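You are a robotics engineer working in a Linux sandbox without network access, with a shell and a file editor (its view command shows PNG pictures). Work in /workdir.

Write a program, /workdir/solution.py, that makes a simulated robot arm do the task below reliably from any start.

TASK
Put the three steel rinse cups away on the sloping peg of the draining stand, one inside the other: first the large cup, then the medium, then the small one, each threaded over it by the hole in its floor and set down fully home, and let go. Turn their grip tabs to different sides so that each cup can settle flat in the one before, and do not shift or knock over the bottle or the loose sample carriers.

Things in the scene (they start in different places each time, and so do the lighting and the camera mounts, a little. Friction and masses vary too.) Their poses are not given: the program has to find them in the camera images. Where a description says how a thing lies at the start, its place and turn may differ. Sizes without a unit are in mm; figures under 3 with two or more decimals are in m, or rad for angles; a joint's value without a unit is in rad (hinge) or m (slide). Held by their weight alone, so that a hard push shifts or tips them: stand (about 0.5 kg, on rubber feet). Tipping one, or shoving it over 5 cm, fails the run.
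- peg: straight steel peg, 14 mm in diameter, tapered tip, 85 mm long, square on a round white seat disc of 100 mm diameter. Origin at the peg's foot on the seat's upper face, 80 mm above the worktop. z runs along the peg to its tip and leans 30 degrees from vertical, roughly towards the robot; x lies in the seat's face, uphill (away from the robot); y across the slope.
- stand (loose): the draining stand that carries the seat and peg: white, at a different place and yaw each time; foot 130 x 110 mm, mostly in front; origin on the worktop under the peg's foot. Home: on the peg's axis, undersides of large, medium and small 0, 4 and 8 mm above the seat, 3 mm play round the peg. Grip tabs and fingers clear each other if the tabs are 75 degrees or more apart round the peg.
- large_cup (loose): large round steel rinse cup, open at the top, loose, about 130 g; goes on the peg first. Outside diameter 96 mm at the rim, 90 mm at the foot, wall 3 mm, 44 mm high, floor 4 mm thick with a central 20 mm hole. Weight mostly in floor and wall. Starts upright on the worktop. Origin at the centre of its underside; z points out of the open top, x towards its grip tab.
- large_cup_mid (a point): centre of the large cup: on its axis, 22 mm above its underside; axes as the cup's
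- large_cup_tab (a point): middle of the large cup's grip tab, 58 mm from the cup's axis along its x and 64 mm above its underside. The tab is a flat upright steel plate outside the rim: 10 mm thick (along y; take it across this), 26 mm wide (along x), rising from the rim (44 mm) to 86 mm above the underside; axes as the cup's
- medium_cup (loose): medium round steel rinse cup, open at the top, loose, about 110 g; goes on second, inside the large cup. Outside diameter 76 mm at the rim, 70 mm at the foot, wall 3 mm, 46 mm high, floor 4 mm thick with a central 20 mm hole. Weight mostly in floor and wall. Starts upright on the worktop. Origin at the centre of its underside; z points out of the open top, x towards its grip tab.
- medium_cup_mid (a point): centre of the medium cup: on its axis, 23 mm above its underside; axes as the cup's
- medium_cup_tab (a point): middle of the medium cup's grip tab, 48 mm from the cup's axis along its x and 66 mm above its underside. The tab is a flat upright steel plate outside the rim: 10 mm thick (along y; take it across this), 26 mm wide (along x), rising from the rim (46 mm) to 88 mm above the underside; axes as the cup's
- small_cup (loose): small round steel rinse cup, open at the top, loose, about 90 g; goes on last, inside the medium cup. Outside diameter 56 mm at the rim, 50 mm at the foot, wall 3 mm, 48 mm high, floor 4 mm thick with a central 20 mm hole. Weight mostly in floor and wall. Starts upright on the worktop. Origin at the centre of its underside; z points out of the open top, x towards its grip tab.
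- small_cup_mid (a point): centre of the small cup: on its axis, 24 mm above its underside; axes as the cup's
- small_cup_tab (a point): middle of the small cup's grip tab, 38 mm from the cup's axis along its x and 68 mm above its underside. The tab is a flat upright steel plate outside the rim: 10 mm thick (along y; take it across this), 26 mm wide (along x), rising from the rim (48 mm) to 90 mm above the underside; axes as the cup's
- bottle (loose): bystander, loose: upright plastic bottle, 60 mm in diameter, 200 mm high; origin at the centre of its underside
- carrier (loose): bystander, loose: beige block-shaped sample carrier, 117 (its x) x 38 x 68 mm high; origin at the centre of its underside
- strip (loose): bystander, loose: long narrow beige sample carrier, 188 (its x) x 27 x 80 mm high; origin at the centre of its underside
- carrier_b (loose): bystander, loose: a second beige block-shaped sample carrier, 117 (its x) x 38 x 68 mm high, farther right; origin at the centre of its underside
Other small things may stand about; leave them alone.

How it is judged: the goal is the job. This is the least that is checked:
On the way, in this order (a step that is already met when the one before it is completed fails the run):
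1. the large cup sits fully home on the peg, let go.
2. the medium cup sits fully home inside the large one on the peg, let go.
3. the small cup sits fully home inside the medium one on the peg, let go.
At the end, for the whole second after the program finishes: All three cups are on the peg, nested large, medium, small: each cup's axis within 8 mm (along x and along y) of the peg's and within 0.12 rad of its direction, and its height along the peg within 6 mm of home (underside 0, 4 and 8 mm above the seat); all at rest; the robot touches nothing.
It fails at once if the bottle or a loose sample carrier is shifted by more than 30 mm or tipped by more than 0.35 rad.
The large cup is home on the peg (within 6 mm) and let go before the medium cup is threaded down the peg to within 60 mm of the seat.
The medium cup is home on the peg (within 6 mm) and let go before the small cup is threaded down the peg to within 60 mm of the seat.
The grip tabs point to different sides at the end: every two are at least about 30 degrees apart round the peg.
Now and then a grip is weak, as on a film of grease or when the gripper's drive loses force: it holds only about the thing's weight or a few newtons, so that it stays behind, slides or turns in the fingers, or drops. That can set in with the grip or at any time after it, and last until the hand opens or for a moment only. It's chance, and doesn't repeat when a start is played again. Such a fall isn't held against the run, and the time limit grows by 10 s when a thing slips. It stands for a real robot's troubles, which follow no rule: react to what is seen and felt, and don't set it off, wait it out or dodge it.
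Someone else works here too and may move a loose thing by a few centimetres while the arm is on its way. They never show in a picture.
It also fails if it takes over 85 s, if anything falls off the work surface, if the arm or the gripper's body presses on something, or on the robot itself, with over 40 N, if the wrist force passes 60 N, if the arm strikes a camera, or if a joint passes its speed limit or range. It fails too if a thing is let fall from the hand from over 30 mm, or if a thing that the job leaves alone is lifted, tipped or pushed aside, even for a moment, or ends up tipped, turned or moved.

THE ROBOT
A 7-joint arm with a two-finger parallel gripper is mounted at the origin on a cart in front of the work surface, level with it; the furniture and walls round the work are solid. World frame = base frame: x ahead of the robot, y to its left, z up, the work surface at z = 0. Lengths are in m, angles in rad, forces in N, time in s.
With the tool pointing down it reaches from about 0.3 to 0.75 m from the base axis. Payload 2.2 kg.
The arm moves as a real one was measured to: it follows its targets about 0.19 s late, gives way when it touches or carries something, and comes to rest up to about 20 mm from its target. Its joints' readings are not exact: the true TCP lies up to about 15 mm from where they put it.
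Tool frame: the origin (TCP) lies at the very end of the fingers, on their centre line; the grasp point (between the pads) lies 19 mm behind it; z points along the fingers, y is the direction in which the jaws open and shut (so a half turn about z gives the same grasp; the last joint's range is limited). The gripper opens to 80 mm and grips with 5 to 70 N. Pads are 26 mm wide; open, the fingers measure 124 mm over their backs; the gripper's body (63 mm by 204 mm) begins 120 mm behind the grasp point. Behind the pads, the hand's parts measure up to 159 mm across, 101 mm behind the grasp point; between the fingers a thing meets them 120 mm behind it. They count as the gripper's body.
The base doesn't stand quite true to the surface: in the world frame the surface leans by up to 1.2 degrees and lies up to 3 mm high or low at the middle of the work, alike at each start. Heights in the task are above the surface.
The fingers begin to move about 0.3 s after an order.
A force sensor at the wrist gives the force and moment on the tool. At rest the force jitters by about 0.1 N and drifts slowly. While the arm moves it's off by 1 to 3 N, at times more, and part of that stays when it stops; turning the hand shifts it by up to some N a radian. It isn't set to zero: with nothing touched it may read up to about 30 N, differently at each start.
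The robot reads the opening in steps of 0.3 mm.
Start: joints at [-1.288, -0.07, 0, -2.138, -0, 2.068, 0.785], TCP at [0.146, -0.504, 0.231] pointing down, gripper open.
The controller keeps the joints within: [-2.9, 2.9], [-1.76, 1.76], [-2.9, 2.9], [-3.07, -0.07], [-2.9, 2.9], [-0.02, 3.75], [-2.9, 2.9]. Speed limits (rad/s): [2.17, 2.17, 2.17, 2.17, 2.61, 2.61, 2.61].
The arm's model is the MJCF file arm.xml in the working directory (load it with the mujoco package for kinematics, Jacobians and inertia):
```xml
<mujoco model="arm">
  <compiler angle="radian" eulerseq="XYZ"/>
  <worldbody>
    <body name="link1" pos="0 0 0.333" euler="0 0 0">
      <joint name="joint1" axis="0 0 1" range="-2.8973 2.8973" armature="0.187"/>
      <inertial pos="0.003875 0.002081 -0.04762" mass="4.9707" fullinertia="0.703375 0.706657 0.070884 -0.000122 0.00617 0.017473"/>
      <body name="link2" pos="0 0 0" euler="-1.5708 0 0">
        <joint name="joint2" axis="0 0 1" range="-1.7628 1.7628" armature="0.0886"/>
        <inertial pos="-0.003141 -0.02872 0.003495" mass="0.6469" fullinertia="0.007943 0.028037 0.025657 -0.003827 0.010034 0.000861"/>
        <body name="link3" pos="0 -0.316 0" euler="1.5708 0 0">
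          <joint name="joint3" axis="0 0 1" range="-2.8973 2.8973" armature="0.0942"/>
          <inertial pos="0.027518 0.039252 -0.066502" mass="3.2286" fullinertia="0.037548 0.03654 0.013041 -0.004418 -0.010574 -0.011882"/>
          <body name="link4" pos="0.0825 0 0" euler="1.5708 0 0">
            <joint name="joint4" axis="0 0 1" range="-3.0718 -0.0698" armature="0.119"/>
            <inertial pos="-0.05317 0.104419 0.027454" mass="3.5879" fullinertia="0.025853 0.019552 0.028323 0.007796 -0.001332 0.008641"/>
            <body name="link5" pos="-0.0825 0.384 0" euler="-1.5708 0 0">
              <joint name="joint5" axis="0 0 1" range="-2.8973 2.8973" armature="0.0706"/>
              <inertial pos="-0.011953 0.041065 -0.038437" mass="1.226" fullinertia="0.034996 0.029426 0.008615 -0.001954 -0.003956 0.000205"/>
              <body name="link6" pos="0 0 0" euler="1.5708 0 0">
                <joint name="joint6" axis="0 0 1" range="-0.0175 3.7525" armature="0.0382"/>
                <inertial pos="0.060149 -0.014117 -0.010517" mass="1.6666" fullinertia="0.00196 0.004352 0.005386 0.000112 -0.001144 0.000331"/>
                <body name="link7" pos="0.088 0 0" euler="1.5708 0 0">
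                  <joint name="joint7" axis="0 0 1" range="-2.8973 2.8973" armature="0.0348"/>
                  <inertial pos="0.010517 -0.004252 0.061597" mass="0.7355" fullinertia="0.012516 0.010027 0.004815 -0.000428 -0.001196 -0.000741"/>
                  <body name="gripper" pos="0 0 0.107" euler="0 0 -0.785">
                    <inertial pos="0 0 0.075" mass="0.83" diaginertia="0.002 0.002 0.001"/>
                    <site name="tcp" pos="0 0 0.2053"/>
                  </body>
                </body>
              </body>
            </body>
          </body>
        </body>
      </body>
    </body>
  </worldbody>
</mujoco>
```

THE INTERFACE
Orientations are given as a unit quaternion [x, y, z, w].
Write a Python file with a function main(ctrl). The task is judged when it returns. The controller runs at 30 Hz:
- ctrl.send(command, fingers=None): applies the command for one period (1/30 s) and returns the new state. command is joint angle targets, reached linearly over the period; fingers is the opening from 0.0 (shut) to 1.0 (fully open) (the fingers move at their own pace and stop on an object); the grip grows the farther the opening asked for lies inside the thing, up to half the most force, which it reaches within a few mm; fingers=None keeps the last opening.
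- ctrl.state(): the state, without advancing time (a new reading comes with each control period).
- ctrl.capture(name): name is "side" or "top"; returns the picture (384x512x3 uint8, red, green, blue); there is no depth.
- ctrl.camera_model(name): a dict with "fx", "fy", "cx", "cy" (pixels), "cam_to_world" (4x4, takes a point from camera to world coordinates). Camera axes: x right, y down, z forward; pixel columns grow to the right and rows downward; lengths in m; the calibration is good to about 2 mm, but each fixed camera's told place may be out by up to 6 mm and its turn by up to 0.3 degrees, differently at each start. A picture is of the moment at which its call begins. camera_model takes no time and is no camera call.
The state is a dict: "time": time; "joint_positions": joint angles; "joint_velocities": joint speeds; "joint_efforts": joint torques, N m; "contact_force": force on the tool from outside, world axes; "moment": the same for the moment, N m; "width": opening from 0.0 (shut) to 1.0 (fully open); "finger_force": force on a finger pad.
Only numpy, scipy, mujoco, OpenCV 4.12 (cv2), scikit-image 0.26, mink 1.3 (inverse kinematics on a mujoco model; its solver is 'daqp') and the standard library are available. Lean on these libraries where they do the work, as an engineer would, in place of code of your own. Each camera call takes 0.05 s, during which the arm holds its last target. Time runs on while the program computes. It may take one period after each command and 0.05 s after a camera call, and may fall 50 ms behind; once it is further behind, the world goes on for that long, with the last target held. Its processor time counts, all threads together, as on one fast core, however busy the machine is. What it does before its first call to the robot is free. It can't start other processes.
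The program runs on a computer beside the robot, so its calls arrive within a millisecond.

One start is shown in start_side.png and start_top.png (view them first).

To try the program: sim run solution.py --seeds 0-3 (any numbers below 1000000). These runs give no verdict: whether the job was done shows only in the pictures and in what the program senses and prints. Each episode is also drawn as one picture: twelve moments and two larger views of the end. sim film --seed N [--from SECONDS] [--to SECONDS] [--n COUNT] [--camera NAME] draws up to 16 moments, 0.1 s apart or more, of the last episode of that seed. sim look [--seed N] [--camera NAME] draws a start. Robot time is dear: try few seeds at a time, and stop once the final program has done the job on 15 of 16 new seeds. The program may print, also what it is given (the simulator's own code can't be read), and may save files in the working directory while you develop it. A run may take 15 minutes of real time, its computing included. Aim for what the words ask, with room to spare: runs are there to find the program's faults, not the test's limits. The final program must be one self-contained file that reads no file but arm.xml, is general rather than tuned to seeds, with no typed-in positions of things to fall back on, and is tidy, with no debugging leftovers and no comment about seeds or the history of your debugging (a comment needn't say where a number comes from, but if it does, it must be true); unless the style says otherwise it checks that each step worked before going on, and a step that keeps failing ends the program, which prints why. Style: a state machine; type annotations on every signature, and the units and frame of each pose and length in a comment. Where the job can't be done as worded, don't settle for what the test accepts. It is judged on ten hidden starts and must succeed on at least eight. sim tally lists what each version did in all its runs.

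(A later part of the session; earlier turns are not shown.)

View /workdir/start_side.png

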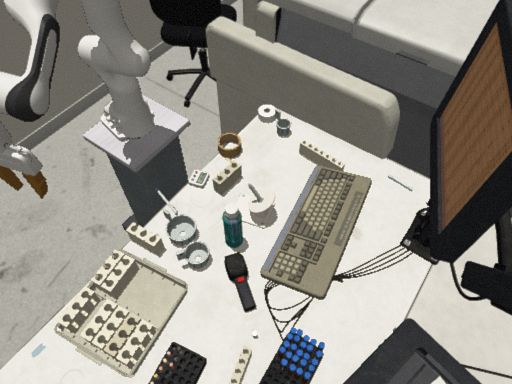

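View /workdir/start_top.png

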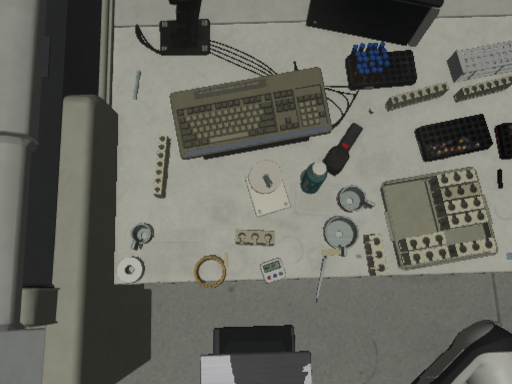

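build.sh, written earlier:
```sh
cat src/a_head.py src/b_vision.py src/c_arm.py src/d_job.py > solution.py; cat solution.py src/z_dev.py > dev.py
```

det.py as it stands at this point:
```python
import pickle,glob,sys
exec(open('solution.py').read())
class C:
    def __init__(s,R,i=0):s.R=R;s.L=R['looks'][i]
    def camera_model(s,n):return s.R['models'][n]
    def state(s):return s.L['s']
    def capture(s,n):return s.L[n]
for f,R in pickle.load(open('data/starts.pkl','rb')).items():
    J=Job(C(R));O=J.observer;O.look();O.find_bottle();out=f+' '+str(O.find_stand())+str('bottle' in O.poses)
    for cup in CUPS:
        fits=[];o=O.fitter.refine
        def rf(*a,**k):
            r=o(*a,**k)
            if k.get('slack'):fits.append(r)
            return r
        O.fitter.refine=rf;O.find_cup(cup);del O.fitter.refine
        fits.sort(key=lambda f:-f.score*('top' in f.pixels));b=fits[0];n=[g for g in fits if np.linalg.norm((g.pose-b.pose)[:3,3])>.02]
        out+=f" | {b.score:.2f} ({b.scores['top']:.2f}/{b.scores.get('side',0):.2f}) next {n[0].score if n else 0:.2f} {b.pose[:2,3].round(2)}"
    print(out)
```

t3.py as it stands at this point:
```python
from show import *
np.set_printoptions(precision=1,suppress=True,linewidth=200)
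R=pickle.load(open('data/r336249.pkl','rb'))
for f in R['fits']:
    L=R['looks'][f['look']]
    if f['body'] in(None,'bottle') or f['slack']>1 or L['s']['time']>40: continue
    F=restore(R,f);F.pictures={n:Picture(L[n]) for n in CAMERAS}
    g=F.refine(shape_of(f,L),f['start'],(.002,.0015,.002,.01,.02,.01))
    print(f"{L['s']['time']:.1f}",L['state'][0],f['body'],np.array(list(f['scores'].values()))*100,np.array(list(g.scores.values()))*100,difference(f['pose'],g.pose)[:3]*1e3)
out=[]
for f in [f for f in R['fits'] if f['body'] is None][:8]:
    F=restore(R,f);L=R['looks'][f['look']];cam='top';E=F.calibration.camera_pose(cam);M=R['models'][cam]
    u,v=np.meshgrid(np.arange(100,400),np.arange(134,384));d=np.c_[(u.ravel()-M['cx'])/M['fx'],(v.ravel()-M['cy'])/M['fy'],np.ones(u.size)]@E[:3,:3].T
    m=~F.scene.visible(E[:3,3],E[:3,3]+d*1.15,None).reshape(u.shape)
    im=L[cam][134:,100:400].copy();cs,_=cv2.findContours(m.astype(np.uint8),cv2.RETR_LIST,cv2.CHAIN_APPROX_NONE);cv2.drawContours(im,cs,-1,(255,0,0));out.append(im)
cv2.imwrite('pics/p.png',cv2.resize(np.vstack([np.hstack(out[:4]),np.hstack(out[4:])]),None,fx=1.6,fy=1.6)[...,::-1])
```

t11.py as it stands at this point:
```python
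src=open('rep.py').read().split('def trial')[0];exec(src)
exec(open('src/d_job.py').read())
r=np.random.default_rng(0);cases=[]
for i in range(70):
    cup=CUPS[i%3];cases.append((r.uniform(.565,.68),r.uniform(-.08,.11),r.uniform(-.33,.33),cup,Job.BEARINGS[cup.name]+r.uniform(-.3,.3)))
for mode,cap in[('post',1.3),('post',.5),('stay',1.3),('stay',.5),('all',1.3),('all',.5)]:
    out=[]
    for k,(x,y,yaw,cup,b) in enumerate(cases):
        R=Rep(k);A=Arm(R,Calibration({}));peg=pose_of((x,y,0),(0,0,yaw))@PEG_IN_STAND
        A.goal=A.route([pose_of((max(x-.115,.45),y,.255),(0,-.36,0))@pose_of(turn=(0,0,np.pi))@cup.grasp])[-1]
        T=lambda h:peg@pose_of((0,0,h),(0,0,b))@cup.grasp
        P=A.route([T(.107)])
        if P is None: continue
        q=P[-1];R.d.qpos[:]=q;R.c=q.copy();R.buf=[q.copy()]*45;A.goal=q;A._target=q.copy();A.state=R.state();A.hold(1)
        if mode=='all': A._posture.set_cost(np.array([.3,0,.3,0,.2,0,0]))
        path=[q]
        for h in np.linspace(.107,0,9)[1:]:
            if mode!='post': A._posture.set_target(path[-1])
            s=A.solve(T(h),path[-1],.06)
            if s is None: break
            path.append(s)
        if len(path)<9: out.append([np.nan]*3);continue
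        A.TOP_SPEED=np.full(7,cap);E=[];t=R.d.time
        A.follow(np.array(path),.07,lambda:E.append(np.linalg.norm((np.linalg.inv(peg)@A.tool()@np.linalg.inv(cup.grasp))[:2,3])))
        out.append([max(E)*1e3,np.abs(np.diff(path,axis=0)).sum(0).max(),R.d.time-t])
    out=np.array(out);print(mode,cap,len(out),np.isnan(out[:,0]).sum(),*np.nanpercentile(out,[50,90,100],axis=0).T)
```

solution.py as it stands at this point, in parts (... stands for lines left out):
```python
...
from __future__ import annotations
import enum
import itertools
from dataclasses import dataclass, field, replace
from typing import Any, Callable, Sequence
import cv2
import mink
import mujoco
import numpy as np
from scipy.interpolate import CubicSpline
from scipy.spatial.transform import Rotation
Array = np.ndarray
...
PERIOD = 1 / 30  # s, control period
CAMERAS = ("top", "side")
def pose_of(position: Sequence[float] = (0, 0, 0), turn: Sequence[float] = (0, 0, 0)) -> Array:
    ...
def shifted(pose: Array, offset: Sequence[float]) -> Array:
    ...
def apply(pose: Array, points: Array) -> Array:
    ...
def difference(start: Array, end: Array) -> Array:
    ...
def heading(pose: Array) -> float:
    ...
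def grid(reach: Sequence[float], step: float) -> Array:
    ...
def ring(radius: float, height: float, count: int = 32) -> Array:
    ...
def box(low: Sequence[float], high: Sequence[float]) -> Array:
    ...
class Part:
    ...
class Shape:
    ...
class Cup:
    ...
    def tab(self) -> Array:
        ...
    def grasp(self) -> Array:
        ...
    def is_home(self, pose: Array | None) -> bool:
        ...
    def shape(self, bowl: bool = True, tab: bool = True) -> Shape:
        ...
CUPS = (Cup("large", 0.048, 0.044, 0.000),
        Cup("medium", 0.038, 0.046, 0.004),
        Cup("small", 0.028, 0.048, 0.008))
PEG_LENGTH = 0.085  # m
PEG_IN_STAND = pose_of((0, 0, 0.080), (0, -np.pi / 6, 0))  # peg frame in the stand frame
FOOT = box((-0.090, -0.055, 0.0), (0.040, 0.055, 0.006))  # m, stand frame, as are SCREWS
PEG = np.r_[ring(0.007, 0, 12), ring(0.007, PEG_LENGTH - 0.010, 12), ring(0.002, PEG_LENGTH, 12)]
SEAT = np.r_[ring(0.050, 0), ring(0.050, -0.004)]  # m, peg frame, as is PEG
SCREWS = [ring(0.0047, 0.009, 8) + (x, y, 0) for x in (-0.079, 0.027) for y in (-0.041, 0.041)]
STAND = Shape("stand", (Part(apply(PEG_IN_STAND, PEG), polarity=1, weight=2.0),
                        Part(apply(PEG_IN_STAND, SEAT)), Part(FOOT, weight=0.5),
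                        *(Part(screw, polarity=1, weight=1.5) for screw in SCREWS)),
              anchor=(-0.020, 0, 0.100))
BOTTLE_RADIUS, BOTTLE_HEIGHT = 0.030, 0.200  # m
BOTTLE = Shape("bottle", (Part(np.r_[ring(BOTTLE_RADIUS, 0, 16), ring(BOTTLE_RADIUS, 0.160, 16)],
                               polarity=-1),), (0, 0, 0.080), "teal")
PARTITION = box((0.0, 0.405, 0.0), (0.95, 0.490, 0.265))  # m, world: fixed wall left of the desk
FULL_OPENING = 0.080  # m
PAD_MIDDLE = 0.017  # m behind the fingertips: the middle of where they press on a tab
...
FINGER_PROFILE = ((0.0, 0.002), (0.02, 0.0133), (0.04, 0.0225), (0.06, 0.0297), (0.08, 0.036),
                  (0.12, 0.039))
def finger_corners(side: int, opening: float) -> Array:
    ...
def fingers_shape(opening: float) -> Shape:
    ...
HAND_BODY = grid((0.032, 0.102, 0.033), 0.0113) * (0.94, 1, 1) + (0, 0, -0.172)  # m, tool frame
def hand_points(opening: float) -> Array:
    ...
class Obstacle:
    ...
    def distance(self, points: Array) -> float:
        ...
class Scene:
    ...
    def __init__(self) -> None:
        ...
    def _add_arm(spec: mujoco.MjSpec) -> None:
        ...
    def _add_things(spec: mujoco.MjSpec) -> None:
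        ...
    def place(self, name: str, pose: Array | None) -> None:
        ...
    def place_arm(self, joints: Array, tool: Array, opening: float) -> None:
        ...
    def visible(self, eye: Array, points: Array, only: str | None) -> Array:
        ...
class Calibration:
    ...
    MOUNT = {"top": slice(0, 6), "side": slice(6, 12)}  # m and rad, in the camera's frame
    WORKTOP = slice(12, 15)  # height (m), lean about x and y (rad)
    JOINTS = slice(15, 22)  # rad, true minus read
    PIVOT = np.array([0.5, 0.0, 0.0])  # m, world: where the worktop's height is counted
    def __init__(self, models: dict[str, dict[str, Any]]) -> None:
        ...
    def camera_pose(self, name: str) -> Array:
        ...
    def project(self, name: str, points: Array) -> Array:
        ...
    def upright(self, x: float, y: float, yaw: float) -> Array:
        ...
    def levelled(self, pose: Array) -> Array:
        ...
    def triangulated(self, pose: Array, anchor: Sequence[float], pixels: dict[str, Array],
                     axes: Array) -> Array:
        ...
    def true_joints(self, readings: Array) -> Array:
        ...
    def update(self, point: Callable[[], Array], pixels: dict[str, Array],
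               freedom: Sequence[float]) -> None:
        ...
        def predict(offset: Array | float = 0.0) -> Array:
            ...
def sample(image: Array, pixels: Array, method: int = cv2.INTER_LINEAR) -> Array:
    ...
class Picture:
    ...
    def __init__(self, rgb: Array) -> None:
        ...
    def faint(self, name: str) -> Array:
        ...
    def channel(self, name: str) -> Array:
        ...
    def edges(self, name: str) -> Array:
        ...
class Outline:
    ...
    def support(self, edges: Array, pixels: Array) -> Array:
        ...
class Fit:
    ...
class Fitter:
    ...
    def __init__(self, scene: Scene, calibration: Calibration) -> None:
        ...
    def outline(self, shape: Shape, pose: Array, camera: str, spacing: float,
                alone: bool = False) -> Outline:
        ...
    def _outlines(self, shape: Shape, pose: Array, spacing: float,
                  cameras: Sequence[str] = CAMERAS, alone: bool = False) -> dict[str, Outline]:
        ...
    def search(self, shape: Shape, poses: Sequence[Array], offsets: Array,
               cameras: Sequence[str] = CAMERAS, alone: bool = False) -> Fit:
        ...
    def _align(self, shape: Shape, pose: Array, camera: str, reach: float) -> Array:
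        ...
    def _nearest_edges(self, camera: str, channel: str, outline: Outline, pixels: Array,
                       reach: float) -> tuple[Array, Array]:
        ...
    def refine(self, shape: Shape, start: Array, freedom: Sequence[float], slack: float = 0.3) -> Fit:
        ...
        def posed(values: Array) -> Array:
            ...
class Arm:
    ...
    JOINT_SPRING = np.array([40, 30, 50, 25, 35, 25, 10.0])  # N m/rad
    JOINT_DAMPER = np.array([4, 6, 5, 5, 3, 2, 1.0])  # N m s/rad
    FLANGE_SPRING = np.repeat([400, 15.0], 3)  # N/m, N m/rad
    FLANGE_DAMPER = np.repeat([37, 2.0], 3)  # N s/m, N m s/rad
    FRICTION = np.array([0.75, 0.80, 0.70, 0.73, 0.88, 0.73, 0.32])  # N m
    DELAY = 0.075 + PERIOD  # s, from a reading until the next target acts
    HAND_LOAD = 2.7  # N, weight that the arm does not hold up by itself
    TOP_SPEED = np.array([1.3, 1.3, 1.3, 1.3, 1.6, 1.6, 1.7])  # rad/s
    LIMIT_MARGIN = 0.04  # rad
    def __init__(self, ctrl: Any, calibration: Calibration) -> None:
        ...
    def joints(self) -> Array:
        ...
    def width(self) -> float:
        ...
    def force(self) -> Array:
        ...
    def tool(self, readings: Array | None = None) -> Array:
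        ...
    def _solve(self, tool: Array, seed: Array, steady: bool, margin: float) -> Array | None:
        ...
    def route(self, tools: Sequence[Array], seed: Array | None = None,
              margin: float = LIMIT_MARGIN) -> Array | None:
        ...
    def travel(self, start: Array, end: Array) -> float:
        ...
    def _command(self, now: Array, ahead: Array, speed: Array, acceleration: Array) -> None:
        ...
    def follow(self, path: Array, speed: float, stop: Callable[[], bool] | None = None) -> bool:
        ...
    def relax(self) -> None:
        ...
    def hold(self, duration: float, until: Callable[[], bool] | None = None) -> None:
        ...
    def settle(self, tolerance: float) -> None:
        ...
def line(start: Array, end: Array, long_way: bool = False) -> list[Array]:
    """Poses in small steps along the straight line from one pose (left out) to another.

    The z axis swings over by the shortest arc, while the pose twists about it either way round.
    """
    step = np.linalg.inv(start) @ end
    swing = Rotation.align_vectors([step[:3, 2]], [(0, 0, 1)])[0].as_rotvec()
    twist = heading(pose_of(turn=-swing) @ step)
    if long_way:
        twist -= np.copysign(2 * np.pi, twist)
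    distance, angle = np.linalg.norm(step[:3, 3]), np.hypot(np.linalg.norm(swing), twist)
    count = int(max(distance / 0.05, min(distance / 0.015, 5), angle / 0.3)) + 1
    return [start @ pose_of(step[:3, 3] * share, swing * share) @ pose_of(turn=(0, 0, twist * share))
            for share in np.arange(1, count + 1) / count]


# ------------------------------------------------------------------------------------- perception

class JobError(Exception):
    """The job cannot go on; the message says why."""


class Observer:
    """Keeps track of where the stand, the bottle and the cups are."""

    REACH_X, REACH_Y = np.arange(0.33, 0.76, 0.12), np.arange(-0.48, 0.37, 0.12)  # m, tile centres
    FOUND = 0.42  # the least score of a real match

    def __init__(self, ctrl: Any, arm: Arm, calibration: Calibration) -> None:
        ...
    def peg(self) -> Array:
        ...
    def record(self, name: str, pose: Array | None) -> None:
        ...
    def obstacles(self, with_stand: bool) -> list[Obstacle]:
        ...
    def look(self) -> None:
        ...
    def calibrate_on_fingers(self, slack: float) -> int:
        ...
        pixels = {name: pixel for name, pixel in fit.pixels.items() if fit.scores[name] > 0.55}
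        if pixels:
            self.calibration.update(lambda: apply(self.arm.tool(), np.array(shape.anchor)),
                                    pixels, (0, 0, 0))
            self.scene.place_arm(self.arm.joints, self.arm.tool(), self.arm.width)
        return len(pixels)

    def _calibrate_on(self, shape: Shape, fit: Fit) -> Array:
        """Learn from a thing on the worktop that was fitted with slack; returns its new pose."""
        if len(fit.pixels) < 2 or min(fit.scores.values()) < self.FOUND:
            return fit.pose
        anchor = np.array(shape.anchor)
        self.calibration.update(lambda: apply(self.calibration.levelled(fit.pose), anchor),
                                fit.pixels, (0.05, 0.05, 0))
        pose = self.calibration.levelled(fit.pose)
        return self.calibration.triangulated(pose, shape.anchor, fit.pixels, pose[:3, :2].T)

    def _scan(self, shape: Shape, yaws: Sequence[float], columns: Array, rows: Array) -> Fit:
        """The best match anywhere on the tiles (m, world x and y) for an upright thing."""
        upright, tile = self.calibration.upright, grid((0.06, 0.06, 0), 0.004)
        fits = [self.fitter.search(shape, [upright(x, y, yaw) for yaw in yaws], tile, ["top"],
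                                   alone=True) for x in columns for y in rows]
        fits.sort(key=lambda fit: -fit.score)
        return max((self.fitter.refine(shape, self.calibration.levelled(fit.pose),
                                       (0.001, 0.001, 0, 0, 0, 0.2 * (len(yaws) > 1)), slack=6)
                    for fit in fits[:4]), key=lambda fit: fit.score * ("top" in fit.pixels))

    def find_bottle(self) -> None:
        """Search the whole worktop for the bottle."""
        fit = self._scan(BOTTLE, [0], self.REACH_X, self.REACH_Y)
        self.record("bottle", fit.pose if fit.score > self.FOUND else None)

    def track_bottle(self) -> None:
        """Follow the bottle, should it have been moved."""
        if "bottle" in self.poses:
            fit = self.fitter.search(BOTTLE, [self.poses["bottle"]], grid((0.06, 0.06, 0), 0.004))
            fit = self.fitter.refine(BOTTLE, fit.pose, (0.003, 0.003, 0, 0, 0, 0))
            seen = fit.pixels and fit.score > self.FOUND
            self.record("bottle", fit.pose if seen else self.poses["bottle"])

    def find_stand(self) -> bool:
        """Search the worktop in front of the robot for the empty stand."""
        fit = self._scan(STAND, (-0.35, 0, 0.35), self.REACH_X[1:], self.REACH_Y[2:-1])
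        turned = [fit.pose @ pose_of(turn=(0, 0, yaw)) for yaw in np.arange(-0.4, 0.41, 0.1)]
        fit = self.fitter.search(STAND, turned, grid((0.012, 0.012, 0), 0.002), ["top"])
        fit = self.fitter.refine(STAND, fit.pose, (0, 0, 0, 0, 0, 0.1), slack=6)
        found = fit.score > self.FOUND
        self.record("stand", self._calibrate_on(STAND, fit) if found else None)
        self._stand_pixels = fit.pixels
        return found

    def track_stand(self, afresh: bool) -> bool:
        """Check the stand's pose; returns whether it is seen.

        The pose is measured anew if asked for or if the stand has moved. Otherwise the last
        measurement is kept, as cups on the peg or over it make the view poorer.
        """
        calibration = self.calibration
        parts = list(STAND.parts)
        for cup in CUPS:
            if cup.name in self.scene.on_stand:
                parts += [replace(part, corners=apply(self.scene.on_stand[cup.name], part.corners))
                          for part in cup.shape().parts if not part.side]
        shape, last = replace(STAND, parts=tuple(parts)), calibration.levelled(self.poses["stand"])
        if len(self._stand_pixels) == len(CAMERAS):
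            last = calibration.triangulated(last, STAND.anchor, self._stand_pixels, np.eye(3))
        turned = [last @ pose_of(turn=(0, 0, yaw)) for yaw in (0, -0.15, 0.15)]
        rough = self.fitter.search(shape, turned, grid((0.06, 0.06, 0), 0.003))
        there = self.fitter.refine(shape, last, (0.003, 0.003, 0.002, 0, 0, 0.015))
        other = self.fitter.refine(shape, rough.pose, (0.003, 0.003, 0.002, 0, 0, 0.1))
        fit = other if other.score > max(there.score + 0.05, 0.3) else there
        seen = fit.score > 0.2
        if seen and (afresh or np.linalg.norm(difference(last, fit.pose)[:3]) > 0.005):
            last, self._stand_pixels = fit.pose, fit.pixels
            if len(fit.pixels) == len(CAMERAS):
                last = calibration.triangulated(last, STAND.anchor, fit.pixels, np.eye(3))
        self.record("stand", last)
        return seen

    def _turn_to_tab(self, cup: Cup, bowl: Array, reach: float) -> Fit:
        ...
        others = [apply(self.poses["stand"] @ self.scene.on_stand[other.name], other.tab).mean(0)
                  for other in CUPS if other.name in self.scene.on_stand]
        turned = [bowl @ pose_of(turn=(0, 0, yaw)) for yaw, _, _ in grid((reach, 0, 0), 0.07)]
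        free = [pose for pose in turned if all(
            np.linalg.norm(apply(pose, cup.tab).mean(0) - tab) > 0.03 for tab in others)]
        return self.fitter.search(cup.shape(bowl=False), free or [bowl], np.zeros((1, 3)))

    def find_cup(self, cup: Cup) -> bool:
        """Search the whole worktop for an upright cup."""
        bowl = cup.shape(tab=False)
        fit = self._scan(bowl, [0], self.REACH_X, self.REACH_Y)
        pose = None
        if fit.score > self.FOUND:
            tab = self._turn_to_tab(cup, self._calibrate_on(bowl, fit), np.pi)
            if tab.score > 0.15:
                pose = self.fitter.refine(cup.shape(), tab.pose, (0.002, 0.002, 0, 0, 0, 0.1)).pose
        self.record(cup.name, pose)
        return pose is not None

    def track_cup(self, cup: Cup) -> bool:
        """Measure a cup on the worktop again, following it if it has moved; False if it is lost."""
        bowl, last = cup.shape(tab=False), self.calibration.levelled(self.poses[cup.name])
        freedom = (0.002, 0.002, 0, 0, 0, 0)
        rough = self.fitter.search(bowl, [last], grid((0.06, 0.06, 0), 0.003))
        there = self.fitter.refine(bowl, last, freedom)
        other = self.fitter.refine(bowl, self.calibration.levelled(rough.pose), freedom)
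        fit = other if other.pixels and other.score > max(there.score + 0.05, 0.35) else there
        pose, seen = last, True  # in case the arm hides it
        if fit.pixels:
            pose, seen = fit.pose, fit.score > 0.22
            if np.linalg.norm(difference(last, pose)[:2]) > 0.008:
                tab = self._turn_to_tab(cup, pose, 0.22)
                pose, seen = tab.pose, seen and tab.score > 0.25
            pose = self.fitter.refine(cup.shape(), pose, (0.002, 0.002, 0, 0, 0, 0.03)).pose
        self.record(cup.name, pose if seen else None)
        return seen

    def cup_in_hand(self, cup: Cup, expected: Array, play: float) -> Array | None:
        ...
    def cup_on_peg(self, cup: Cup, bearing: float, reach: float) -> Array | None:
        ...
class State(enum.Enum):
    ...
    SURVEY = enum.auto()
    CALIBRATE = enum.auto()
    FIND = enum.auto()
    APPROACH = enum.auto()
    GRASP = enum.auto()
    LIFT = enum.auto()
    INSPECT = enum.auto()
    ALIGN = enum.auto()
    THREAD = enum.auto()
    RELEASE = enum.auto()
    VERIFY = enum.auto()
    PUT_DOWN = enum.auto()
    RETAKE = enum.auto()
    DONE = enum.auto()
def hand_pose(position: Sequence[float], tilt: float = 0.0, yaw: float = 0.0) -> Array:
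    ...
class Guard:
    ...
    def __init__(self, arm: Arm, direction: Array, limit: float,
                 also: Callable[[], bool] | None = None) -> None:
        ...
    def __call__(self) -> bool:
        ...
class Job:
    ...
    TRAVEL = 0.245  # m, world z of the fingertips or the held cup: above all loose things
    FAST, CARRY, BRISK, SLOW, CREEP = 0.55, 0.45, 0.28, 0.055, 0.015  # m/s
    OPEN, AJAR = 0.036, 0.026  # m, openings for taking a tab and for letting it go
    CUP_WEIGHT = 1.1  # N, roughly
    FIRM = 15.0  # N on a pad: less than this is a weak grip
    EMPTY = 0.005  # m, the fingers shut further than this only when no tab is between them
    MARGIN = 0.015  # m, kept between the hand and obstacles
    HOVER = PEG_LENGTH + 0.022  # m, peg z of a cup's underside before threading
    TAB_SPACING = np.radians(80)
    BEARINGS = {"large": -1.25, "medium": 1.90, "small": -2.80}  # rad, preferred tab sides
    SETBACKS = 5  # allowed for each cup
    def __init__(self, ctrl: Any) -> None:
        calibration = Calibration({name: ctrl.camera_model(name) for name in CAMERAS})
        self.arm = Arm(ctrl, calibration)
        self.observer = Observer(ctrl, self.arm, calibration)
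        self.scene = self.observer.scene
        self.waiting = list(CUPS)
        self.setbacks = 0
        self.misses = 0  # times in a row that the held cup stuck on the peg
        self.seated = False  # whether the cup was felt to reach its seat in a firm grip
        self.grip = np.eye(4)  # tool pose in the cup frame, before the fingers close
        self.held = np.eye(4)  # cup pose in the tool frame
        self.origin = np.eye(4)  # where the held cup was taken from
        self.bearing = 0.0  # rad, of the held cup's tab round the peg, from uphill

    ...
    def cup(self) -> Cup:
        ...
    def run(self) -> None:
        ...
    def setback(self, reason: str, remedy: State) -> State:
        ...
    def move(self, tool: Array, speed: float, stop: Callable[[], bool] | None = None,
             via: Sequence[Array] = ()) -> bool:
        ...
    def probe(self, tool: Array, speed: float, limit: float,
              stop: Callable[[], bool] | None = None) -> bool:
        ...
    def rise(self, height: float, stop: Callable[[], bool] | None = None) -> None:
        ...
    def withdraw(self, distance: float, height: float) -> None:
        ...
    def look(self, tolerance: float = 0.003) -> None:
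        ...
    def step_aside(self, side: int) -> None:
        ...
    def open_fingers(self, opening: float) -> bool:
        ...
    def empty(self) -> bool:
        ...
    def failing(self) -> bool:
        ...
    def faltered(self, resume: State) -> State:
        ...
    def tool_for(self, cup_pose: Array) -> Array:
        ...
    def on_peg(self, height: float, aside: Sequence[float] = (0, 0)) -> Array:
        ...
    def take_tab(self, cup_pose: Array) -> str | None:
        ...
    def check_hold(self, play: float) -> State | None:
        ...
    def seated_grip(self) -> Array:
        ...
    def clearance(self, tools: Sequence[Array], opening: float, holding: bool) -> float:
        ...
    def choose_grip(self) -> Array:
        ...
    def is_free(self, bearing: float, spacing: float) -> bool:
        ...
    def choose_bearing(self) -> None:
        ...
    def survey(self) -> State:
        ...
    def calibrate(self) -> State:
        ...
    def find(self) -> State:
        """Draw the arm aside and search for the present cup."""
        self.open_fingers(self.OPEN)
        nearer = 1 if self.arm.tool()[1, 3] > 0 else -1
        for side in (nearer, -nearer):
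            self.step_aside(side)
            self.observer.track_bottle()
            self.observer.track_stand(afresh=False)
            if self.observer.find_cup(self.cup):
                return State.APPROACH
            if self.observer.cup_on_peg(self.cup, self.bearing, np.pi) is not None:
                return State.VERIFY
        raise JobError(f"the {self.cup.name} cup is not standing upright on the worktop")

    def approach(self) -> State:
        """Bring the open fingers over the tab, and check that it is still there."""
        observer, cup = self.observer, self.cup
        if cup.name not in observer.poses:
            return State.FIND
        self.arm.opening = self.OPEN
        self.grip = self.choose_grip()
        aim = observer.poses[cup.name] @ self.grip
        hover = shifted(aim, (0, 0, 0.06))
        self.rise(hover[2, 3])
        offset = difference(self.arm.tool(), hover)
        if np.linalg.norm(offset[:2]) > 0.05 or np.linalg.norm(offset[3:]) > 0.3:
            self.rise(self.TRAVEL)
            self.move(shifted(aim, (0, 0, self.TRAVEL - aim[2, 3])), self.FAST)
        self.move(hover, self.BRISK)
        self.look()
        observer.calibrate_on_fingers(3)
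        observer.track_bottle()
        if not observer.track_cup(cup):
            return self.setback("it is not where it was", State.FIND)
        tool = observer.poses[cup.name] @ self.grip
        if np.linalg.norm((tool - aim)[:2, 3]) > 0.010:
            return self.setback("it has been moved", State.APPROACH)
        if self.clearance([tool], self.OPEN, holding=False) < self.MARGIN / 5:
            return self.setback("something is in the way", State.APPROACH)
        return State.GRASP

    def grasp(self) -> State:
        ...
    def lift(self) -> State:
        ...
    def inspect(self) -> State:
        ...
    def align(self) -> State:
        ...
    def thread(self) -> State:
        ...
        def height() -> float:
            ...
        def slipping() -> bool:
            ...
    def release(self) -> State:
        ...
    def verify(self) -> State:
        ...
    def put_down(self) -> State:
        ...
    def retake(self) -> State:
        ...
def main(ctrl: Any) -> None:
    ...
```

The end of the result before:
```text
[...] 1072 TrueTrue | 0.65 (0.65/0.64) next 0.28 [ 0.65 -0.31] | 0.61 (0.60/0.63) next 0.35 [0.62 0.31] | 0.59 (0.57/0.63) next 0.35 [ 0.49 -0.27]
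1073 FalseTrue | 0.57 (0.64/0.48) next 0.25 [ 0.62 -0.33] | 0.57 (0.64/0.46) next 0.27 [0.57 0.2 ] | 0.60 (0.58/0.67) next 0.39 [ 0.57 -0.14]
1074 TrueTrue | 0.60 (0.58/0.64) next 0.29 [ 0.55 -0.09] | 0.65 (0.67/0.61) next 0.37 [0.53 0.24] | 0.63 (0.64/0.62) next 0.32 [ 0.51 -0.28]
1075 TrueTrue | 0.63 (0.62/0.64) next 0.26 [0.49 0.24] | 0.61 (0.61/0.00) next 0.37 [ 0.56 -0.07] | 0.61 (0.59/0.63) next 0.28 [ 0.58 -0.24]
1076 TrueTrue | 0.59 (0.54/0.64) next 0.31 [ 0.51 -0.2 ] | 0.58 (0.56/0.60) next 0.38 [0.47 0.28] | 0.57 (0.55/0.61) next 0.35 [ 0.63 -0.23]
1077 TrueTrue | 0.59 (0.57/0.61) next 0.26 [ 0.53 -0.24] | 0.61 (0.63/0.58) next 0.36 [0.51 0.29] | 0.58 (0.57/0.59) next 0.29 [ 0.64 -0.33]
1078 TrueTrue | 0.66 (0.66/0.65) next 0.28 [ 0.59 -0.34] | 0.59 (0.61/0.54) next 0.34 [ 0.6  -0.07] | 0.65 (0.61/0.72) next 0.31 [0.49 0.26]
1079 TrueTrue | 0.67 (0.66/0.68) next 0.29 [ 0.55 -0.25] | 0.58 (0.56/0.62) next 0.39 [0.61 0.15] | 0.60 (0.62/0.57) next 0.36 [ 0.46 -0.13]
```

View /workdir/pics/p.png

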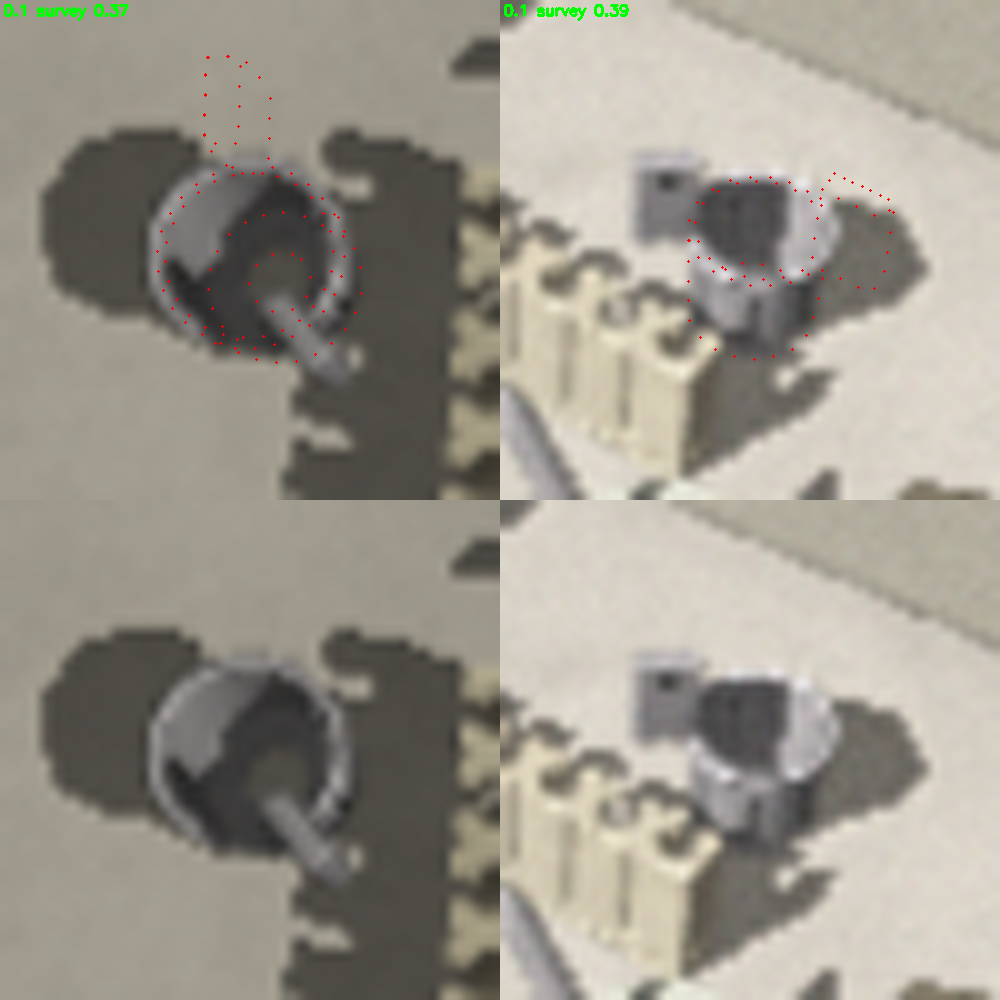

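```bash
cd /workdir && cat > det2.py <<'P'
import pickle,glob,sys
exec(open('det.py').read().split('for f,R')[0])
rows=[];st=[]
for f,R in pickle.load(open('data/starts.pkl','rb')).items():
    J=Job(C(R));O=J.observer;O.look();O.find_bottle();fits=[];o=O.fitter.refine
    def rf(*a,**k):
        r=o(*a,**k)
        if k.get('slack'):fits.append(r)
        return r
    O.fitter.refine=rf;O.find_stand();b=fits[-1];n=[g.score for g in fits[:-1] if np.linalg.norm((g.pose-b.pose)[:3,3])>.03];st.append((round(b.score,2),round(b.scores['top'],2),round(b.scores['side'],2),round(max(n+[0]),2),f))
    for cup in CUPS:
        fits.clear();O.find_cup(cup);ff=sorted(fits,key=lambda f:-f.score*('top' in f.pixels));keep=O.poses.get(cup.name)
        for g in ff:
            true=np.linalg.norm((g.pose-ff[0].pose)[:3,3])<.02
            if true and g is not ff[0]:continue
            blue=[]
            for c in CAMERAS:
                P=np.array([ring(cup.radius-.0015,cup.height),ring(cup.radius-.006,cup.height*.7),ring(cup.radius*.6,.004)]);px=O.calibration.project(c,apply(g.pose,P))
                if c in g.pixels:px+=g.pixels[c]-O.calibration.project(c,apply(g.pose,np.array((0,0,cup.height/2))))
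                v=sample(O.fitter.pictures[c].channel('colour'),px);blue.append(np.median((v[...,2]-v[...,0])/(v[...,2]+v[...,0])))
            tab=O._turn_to_tab(cup,g.pose,np.pi)
            rows.append((f,cup.name,true,g.score,*blue,tab.score,*g.pose[:2,3]))
        O.record(cup.name,keep)
print(sorted(st)[:8],max(s[3] for s in st))
pickle.dump(rows,open('/tmp/rows.pkl','wb'))
for t in (True,False):
    A=np.array([r[3:7] for r in rows if r[2]==t]);print(t,len(A));print(np.percentile(A,[0,1,5,50,95,99,100],axis=0).round(3))
for r in sorted([r for r in rows if r[2]],key=lambda r:r[6])[:6]:print(r[:3],np.round(r[3:],2))
for r in sorted([r for r in rows if not r[2] and r[4]>.03],key=lambda r:-r[3])[:10]:print(r[:3],np.round(r[3:],2))
P
OMP_NUM_THREADS=1 python det2.py
```

```text
[(0.41, 0.49, 0.34, 0.22, '1073'), (0.43, 0.48, 0.39, 0.25, '1074'), (0.45, 0.42, 0.49, 0.25, '1020'), (0.47, 0.42, 0.52, 0.3, '1037'), (0.48, 0.43, 0.54, 0.25, '312225'), (0.48, 0.56, 0.41, 0.23, '1008'), (0.49, 0.4, 0.57, 0.24, '1067'), (0.49, 0.44, 0.54, 0.26, '1026')] 0.33
True 303
[[ 0.375 -0.064 -0.056  0.096]
 [ 0.47  -0.058 -0.045  0.129]
 [ 0.531 -0.045 -0.035  0.176]
 [ 0.608  0.024  0.013  0.334]
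 [ 0.67   0.057  0.04   0.44 ]
 [ 0.686  0.06   0.047  0.482]
 [ 0.694  0.061  0.048  0.509]]
False 836
[[ 0.    -0.093 -0.284  0.004]
 [ 0.122 -0.061 -0.094  0.018]
 [ 0.183 -0.05  -0.058  0.042]
 [ 0.292  0.009  0.002  0.104]
 [ 0.403  0.06   0.037  0.229]
 [ 0.446  0.079  0.246  0.314]
 [ 0.651  0.424  0.461  0.457]]
('1012', 'medium', np.True_) [ 0.58  0.06  0.03  0.1   0.51 -0.08]
('1029', 'large', np.True_) [ 0.6   0.03  0.02  0.11  0.62 -0.3 ]
('1010', 'medium', np.True_) [ 0.56 -0.    0.01  0.11  0.51 -0.18]
('1005', 'small', np.True_) [0.59 0.03 0.01 0.13 0.63 0.3 ]
('1038', 'large', np.True_) [ 0.65  0.03  0.02  0.13  0.51 -0.24]
('1069', 'large', np.True_) [ 0.62  0.02  0.    0.14  0.47 -0.28]
('1037', 'small', np.False_) [ 0.5   0.25  0.26  0.23  0.64 -0.16]
('1052', 'small', np.False_) [ 0.42  0.23  0.37  0.16  0.66 -0.18]
('1003', 'medium', np.False_) [ 0.42  0.04  0.03  0.03  0.61 -0.17]
('1062', 'medium', np.False_) [ 0.41  0.03  0.02  0.03  0.62 -0.14]
('1047', 'medium', np.False_) [ 0.41  0.04  0.01  0.06  0.6  -0.16]
('1018', 'medium', np.False_) [ 0.41  0.05  0.04  0.02  0.61 -0.18]
('1060', 'medium', np.False_) [0.41 0.06 0.04 0.08 0.51 0.18]
('317257', 'small', np.False_) [ 0.41  0.08  0.32  0.28  0.66 -0.17]
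('1018', 'medium', np.False_) [ 0.41  0.05  0.04  0.07  0.61 -0.19]
('1018', 'small', np.False_) [0.41 0.05 0.04 0.05 0.56 0.18]
```

```bash
cd /workdir && cat > det3.py <<'P'
import pickle,glob,sys
exec(open('det.py').read().split('for f,R')[0])
rows=[];T=[]
for f,R in pickle.load(open('data/starts.pkl','rb')).items():
    J=Job(C(R));O=J.observer;O.look();O.find_bottle();O.FOUND=.3 if len(sys.argv)>1 else O.FOUND
    if not O.find_stand():print(f,'no stand');continue
    for cup in CUPS:
        if not O.find_cup(cup):print(f,cup.name,'missing');continue
    for cup in CUPS:
        if cup.name not in O.poses:continue
        P=O.poses[cup.name];sc=[O.fitter.search(cup.shape(bowl=False),[P@pose_of(turn=(0,0,a))],np.zeros((1,3))).score for a in np.arange(0,5.9,.07)]
        O.record(cup.name,P);g=O.fitter.refine(cup.shape(),P,[0]*6);o=[]
        for c in CAMERAS:
            ol=O.fitter.outline(cup.shape(),P,c,2.5);px=O.calibration.project(c,apply(P,ol.points));k=O.calibration.project(c,apply(P,np.array((0,0,.04)))).astype(int)-32
            im=cv2.resize(R['looks'][0][c][k[1]:k[1]+64,k[0]:k[0]+64],None,fx=4,fy=4,interpolation=cv2.INTER_CUBIC)
            for p in px:cv2.circle(im,tuple(((p-k+.5)*4).astype(int)),1,(255,0,0),-1)
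            cv2.putText(im,f"{f} {sc[0]:.2f} {max(sc[6:]):.2f} {g.score:.2f}",(3,15),0,.5,(0,255,0),2);o.append(im)
        rows.append((sc[0],max(sc[6:]),g.score,f,cup.name,np.hstack(o)))
A=np.array([r[:3] for r in rows]);print(np.percentile(np.c_[A,A[:,0]-A[:,1]],[0,1,5,50,95,100],axis=0).round(2))
T=[r[5] for r in sorted(rows,key=lambda r:r[0]-r[1])[:9]+sorted(rows,key=lambda r:r[2])[:6]]
cv2.imwrite('pics/p.png',np.vstack([np.hstack(T[i:i+3]) for i in range(0,15,3)])[...,::-1])
P
OMP_NUM_THREADS=1 python det3.py 1
```

View /workdir/pics/p.png

```text
[[0.17 0.02 0.38 0.05]
 [0.18 0.03 0.48 0.09]
 [0.23 0.05 0.51 0.12]
 [0.36 0.09 0.59 0.27]
 [0.45 0.15 0.65 0.37]
 [0.52 0.21 0.68 0.44]]
```

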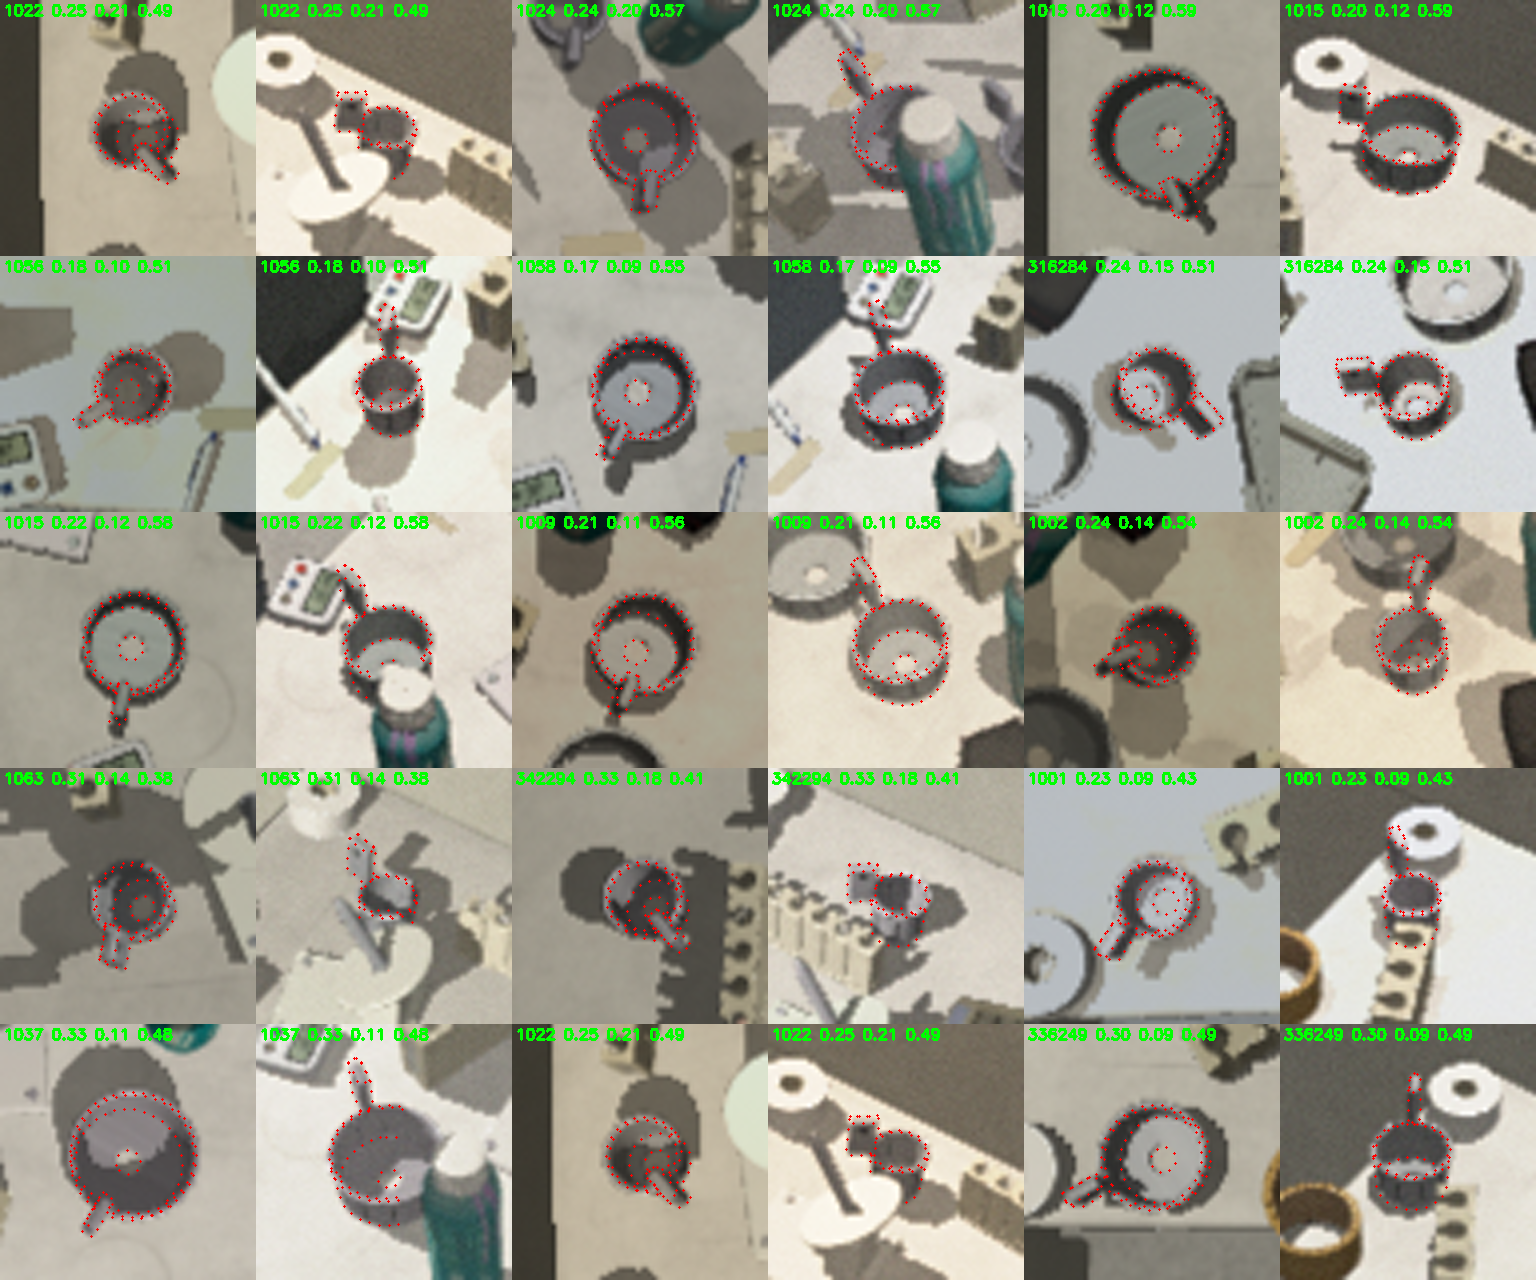

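```bash
cd /workdir && cat > det4.py <<'P'
import pickle,glob,sys
exec(open('det.py').read().split('for f,R')[0])
rows=[]
for f,R in pickle.load(open('data/starts.pkl','rb')).items():
    J=Job(C(R));O=J.observer;O.look();O.find_bottle();O.FOUND=.3;O.find_stand()
    for cup in CUPS:O.find_cup(cup)
    for cup in CUPS:
        fits=[];o=O.fitter.refine
        def rf(*a,**k):
            r=o(*a,**k);fits.append(r);return r
        O.fitter.refine=rf;O._scan(cup.shape(tab=False),[0],O.REACH_X,O.REACH_Y);del O.fitter.refine
        for g in fits:
            near=[n for n,P in O.poses.items() if np.linalg.norm((P-g.pose)[:2,3])<.05]
            if (near and near!=[cup.name]) or 'top' not in g.pixels:continue
            P=O.calibration.triangulated(g.pose,(0,0,cup.height/2),g.pixels,g.pose[:3,:2].T)
            if near and np.linalg.norm((P-O.poses[cup.name])[:2,3])>.005:continue
            tab=O._turn_to_tab(cup,P,np.pi);w=O.fitter.refine(cup.shape(),tab.pose,(0.002, 0.002, 0, 0, 0, 0.1))
            rows.append((f,cup.name,bool(near),g.score,tab.score,w.score,w.score+tab.score/2,*P[:2,3]))
        O.record(cup.name,O.poses[cup.name])
for t in (True,False):
    A=np.array([r[3:7] for r in rows if r[2]==t]);print(t,len(A));print(np.percentile(A,[0,1,5,50,95,99,100],axis=0).round(3))
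for r in sorted([r for r in rows if not r[2]],key=lambda r:-r[5])[:8]:print(r[:3],np.round(r[3:],2))
P
OMP_NUM_THREADS=1 python det4.py
```

```text
True 378
[[0.373 0.183 0.379 0.525]
 [0.473 0.205 0.486 0.609]
 [0.539 0.239 0.514 0.657]
 [0.611 0.35  0.589 0.76 ]
 [0.669 0.45  0.648 0.862]
 [0.685 0.486 0.667 0.886]
 [0.694 0.512 0.684 0.925]]
False 360
[[ 0.118 -0.01   0.007  0.067]
 [ 0.139  0.012  0.038  0.105]
 [ 0.181  0.042  0.06   0.134]
 [ 0.268  0.099  0.166  0.217]
 [ 0.331  0.199  0.245  0.294]
 [ 0.358  0.242  0.259  0.345]
 [ 0.407  0.342  0.277  0.36 ]]
('1047', 'medium', False) [ 0.32  0.14  0.28  0.35  0.71 -0.26]
('1070', 'medium', False) [0.41 0.05 0.27 0.29 0.4  0.36]
('1014', 'medium', False) [0.33 0.1  0.26 0.31 0.4  0.36]
('1046', 'small', False) [ 0.3   0.19  0.26  0.35  0.4  -0.46]
('1059', 'medium', False) [0.34 0.09 0.26 0.3  0.4  0.36]
('1060', 'small', False) [ 0.29  0.2   0.26  0.36  0.5  -0.01]
('1039', 'medium', False) [0.32 0.08 0.26 0.29 0.4  0.36]
('1036', 'small', False) [ 0.28  0.16  0.26  0.33  0.42 -0.53]
```

```bash
cd /workdir && cat ed.py && python - <<'P'
from ed import *
s=open('src/d_job.py').read()
s=sub(s,'''    FOUND = 0.42  # the least score of a real match
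''','''    FOUND = 0.33  # the least score of a real match
    SHARP = 0.42  # the least score, in each camera, of a match that is fit to calibrate on
''')
s=cut(s,'    def _calibrate_on(','    def track_bottle','''    def _calibrate_on(self, shape: Shape, fit: Fit) -> Array:
        """Learn from a thing on the worktop that was fitted with slack; returns its new pose."""
        calibration, anchor = self.calibration, np.array(shape.anchor)
        if len(fit.pixels) == len(CAMERAS) and min(fit.scores.values()) > self.SHARP:
            calibration.update(lambda: apply(calibration.levelled(fit.pose), anchor),
                               fit.pixels, (0.05, 0.05, 0))
        pose = calibration.levelled(fit.pose)
        return calibration.triangulated(pose, anchor, fit.pixels, pose[:3, :2].T)

    def _scan(self, shape: Shape, yaws: Sequence[float], columns: Array, rows: Array) -> list[Fit]:
        """Likely matches, best first, for an upright thing on the tiles (m, world x and y).

        Places that other things are known to take up are left out.
        """
        upright, tile = self.calibration.upright, grid((0.06, 0.06, 0), 0.004)
        fits = [self.fitter.search(shape, [upright(x, y, yaw) for yaw in yaws], tile, ["top"],
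                                   alone=True) for x in columns for y in rows]
        taken = [pose for name, pose in self.poses.items() if name != shape.body]
        fits = sorted((fit for fit in fits if all(
            np.hypot(*(fit.pose - pose)[:2, 3]) > 0.045 for pose in taken)),
            key=lambda fit: -fit.score)
        freedom = (0.001, 0.001, 0, 0, 0, 0.2 * (len(yaws) > 1))
        fits = [self.fitter.refine(shape, self.calibration.levelled(fit.pose), freedom, slack=6)
                for fit in fits[:4]]
        return sorted((fit for fit in fits if "top" in fit.pixels and fit.score > 0.8 * self.FOUND),
                      key=lambda fit: -fit.score)

    def find_bottle(self) -> None:
        """Search the whole worktop for the bottle."""
        fits = self._scan(BOTTLE, [0], self.REACH_X, self.REACH_Y)
        self.record("bottle", fits[0].pose if fits and fits[0].score > self.SHARP else None)

''')
s=sub(s,"seen = fit.pixels and fit.score > self.FOUND","seen = fit.pixels and fit.score > self.SHARP")
s=cut(s,'    def find_stand(','    def track_stand','''    def find_stand(self) -> bool:
        """Search the worktop in front of the robot for the empty stand."""
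        for rough in self._scan(STAND, (-0.35, 0, 0.35), self.REACH_X[1:], self.REACH_Y[2:-1]):
            turned = [rough.pose @ pose_of(turn=(0, 0, yaw)) for yaw in np.arange(-0.4, 0.41, 0.1)]
            fit = self.fitter.search(STAND, turned, grid((0.012, 0.012, 0), 0.002), ["top"])
            fit = self.fitter.refine(STAND, fit.pose, (0, 0, 0, 0, 0, 0.1), slack=6)
            if fit.pixels and fit.score > self.FOUND:
                self.record("stand", self._calibrate_on(STAND, fit))
                self._stand_pixels = fit.pixels
                return True
        return False

''')
s=cut(s,'    def find_cup(','    def track_cup','''    def find_cup(self, cup: Cup) -> bool:
        """Search the whole worktop for an upright cup: first for its bowl, then for its tab."""
        bowl = cup.shape(tab=False)
        for rough in self._scan(bowl, [0], self.REACH_X, self.REACH_Y):
            tab = self._turn_to_tab(cup, self._calibrate_on(bowl, rough), np.pi)
            fit = self.fitter.refine(cup.shape(), tab.pose, (0.002, 0.002, 0, 0, 0, 0.1))
            if tab.score > 0.1 and fit.score > self.FOUND:
                self.record(cup.name, fit.pose)
                return True
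        self.record(cup.name, None)
        return False

''')
s=sub(s,'''        self.origin = np.eye(4)  # where the held cup was taken from
''','''        self.origin = np.eye(4)  # where the present cup stands, or stood before it was taken
        self.confirmed = False  # whether a search has just found the cup at that same place
''')
s=sub(s,'''            if self.observer.find_cup(self.cup):
                return State.APPROACH
''','''            if self.observer.find_cup(self.cup):
                moved = difference(self.origin, self.observer.poses[self.cup.name])
                self.confirmed = bool(np.linalg.norm(moved[:2]) < 0.006)
                return State.APPROACH
''')
s=sub(s,'''        aim = observer.poses[cup.name] @ self.grip
''','''        self.origin = observer.poses[cup.name]
        aim = self.origin @ self.grip
''')
s=sub(s,'''        if not observer.track_cup(cup):
            return self.setback("it is not where it was", State.FIND)
''','''        confirmed, self.confirmed = self.confirmed, False
        if not observer.track_cup(cup):
            if not confirmed:
                return self.setback("it is not seen where it was", State.FIND)
            observer.record(cup.name, self.origin)  # it is merely hard to see in the arm's shadow
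''')
open('src/d_job.py','w').write(s)
P
sh build.sh; OMP_NUM_THREADS=1 python det3.py; grep -n "def _scan" -B3 -A3 solution.py
```

```text
def sub(s,a,b,n=1):
    assert s.count(a)>=1,a
    return s.replace(a,b) if n==0 else s.replace(a,b,n)
def cut(s,a,b,new):
    i=s.index(a);j=s.index(b,i) if b else len(s);return s[:i]+new+s[j:]
[[0.17 0.02 0.38 0.05]
 [0.18 0.03 0.47 0.09]
 [0.24 0.05 0.51 0.12]
 [0.36 0.09 0.59 0.27]
 [0.45 0.15 0.65 0.37]
 [0.52 0.21 0.68 0.47]]
869-        pose = calibration.levelled(fit.pose)
870-        return calibration.triangulated(pose, anchor, fit.pixels, pose[:3, :2].T)
871-
872:    def _scan(self, shape: Shape, yaws: Sequence[float], columns: Array, rows: Array) -> list[Fit]:
873-        """Likely matches, best first, for an upright thing on the tiles (m, world x and y).
874-
875-        Places that other things are known to take up are left out.
```

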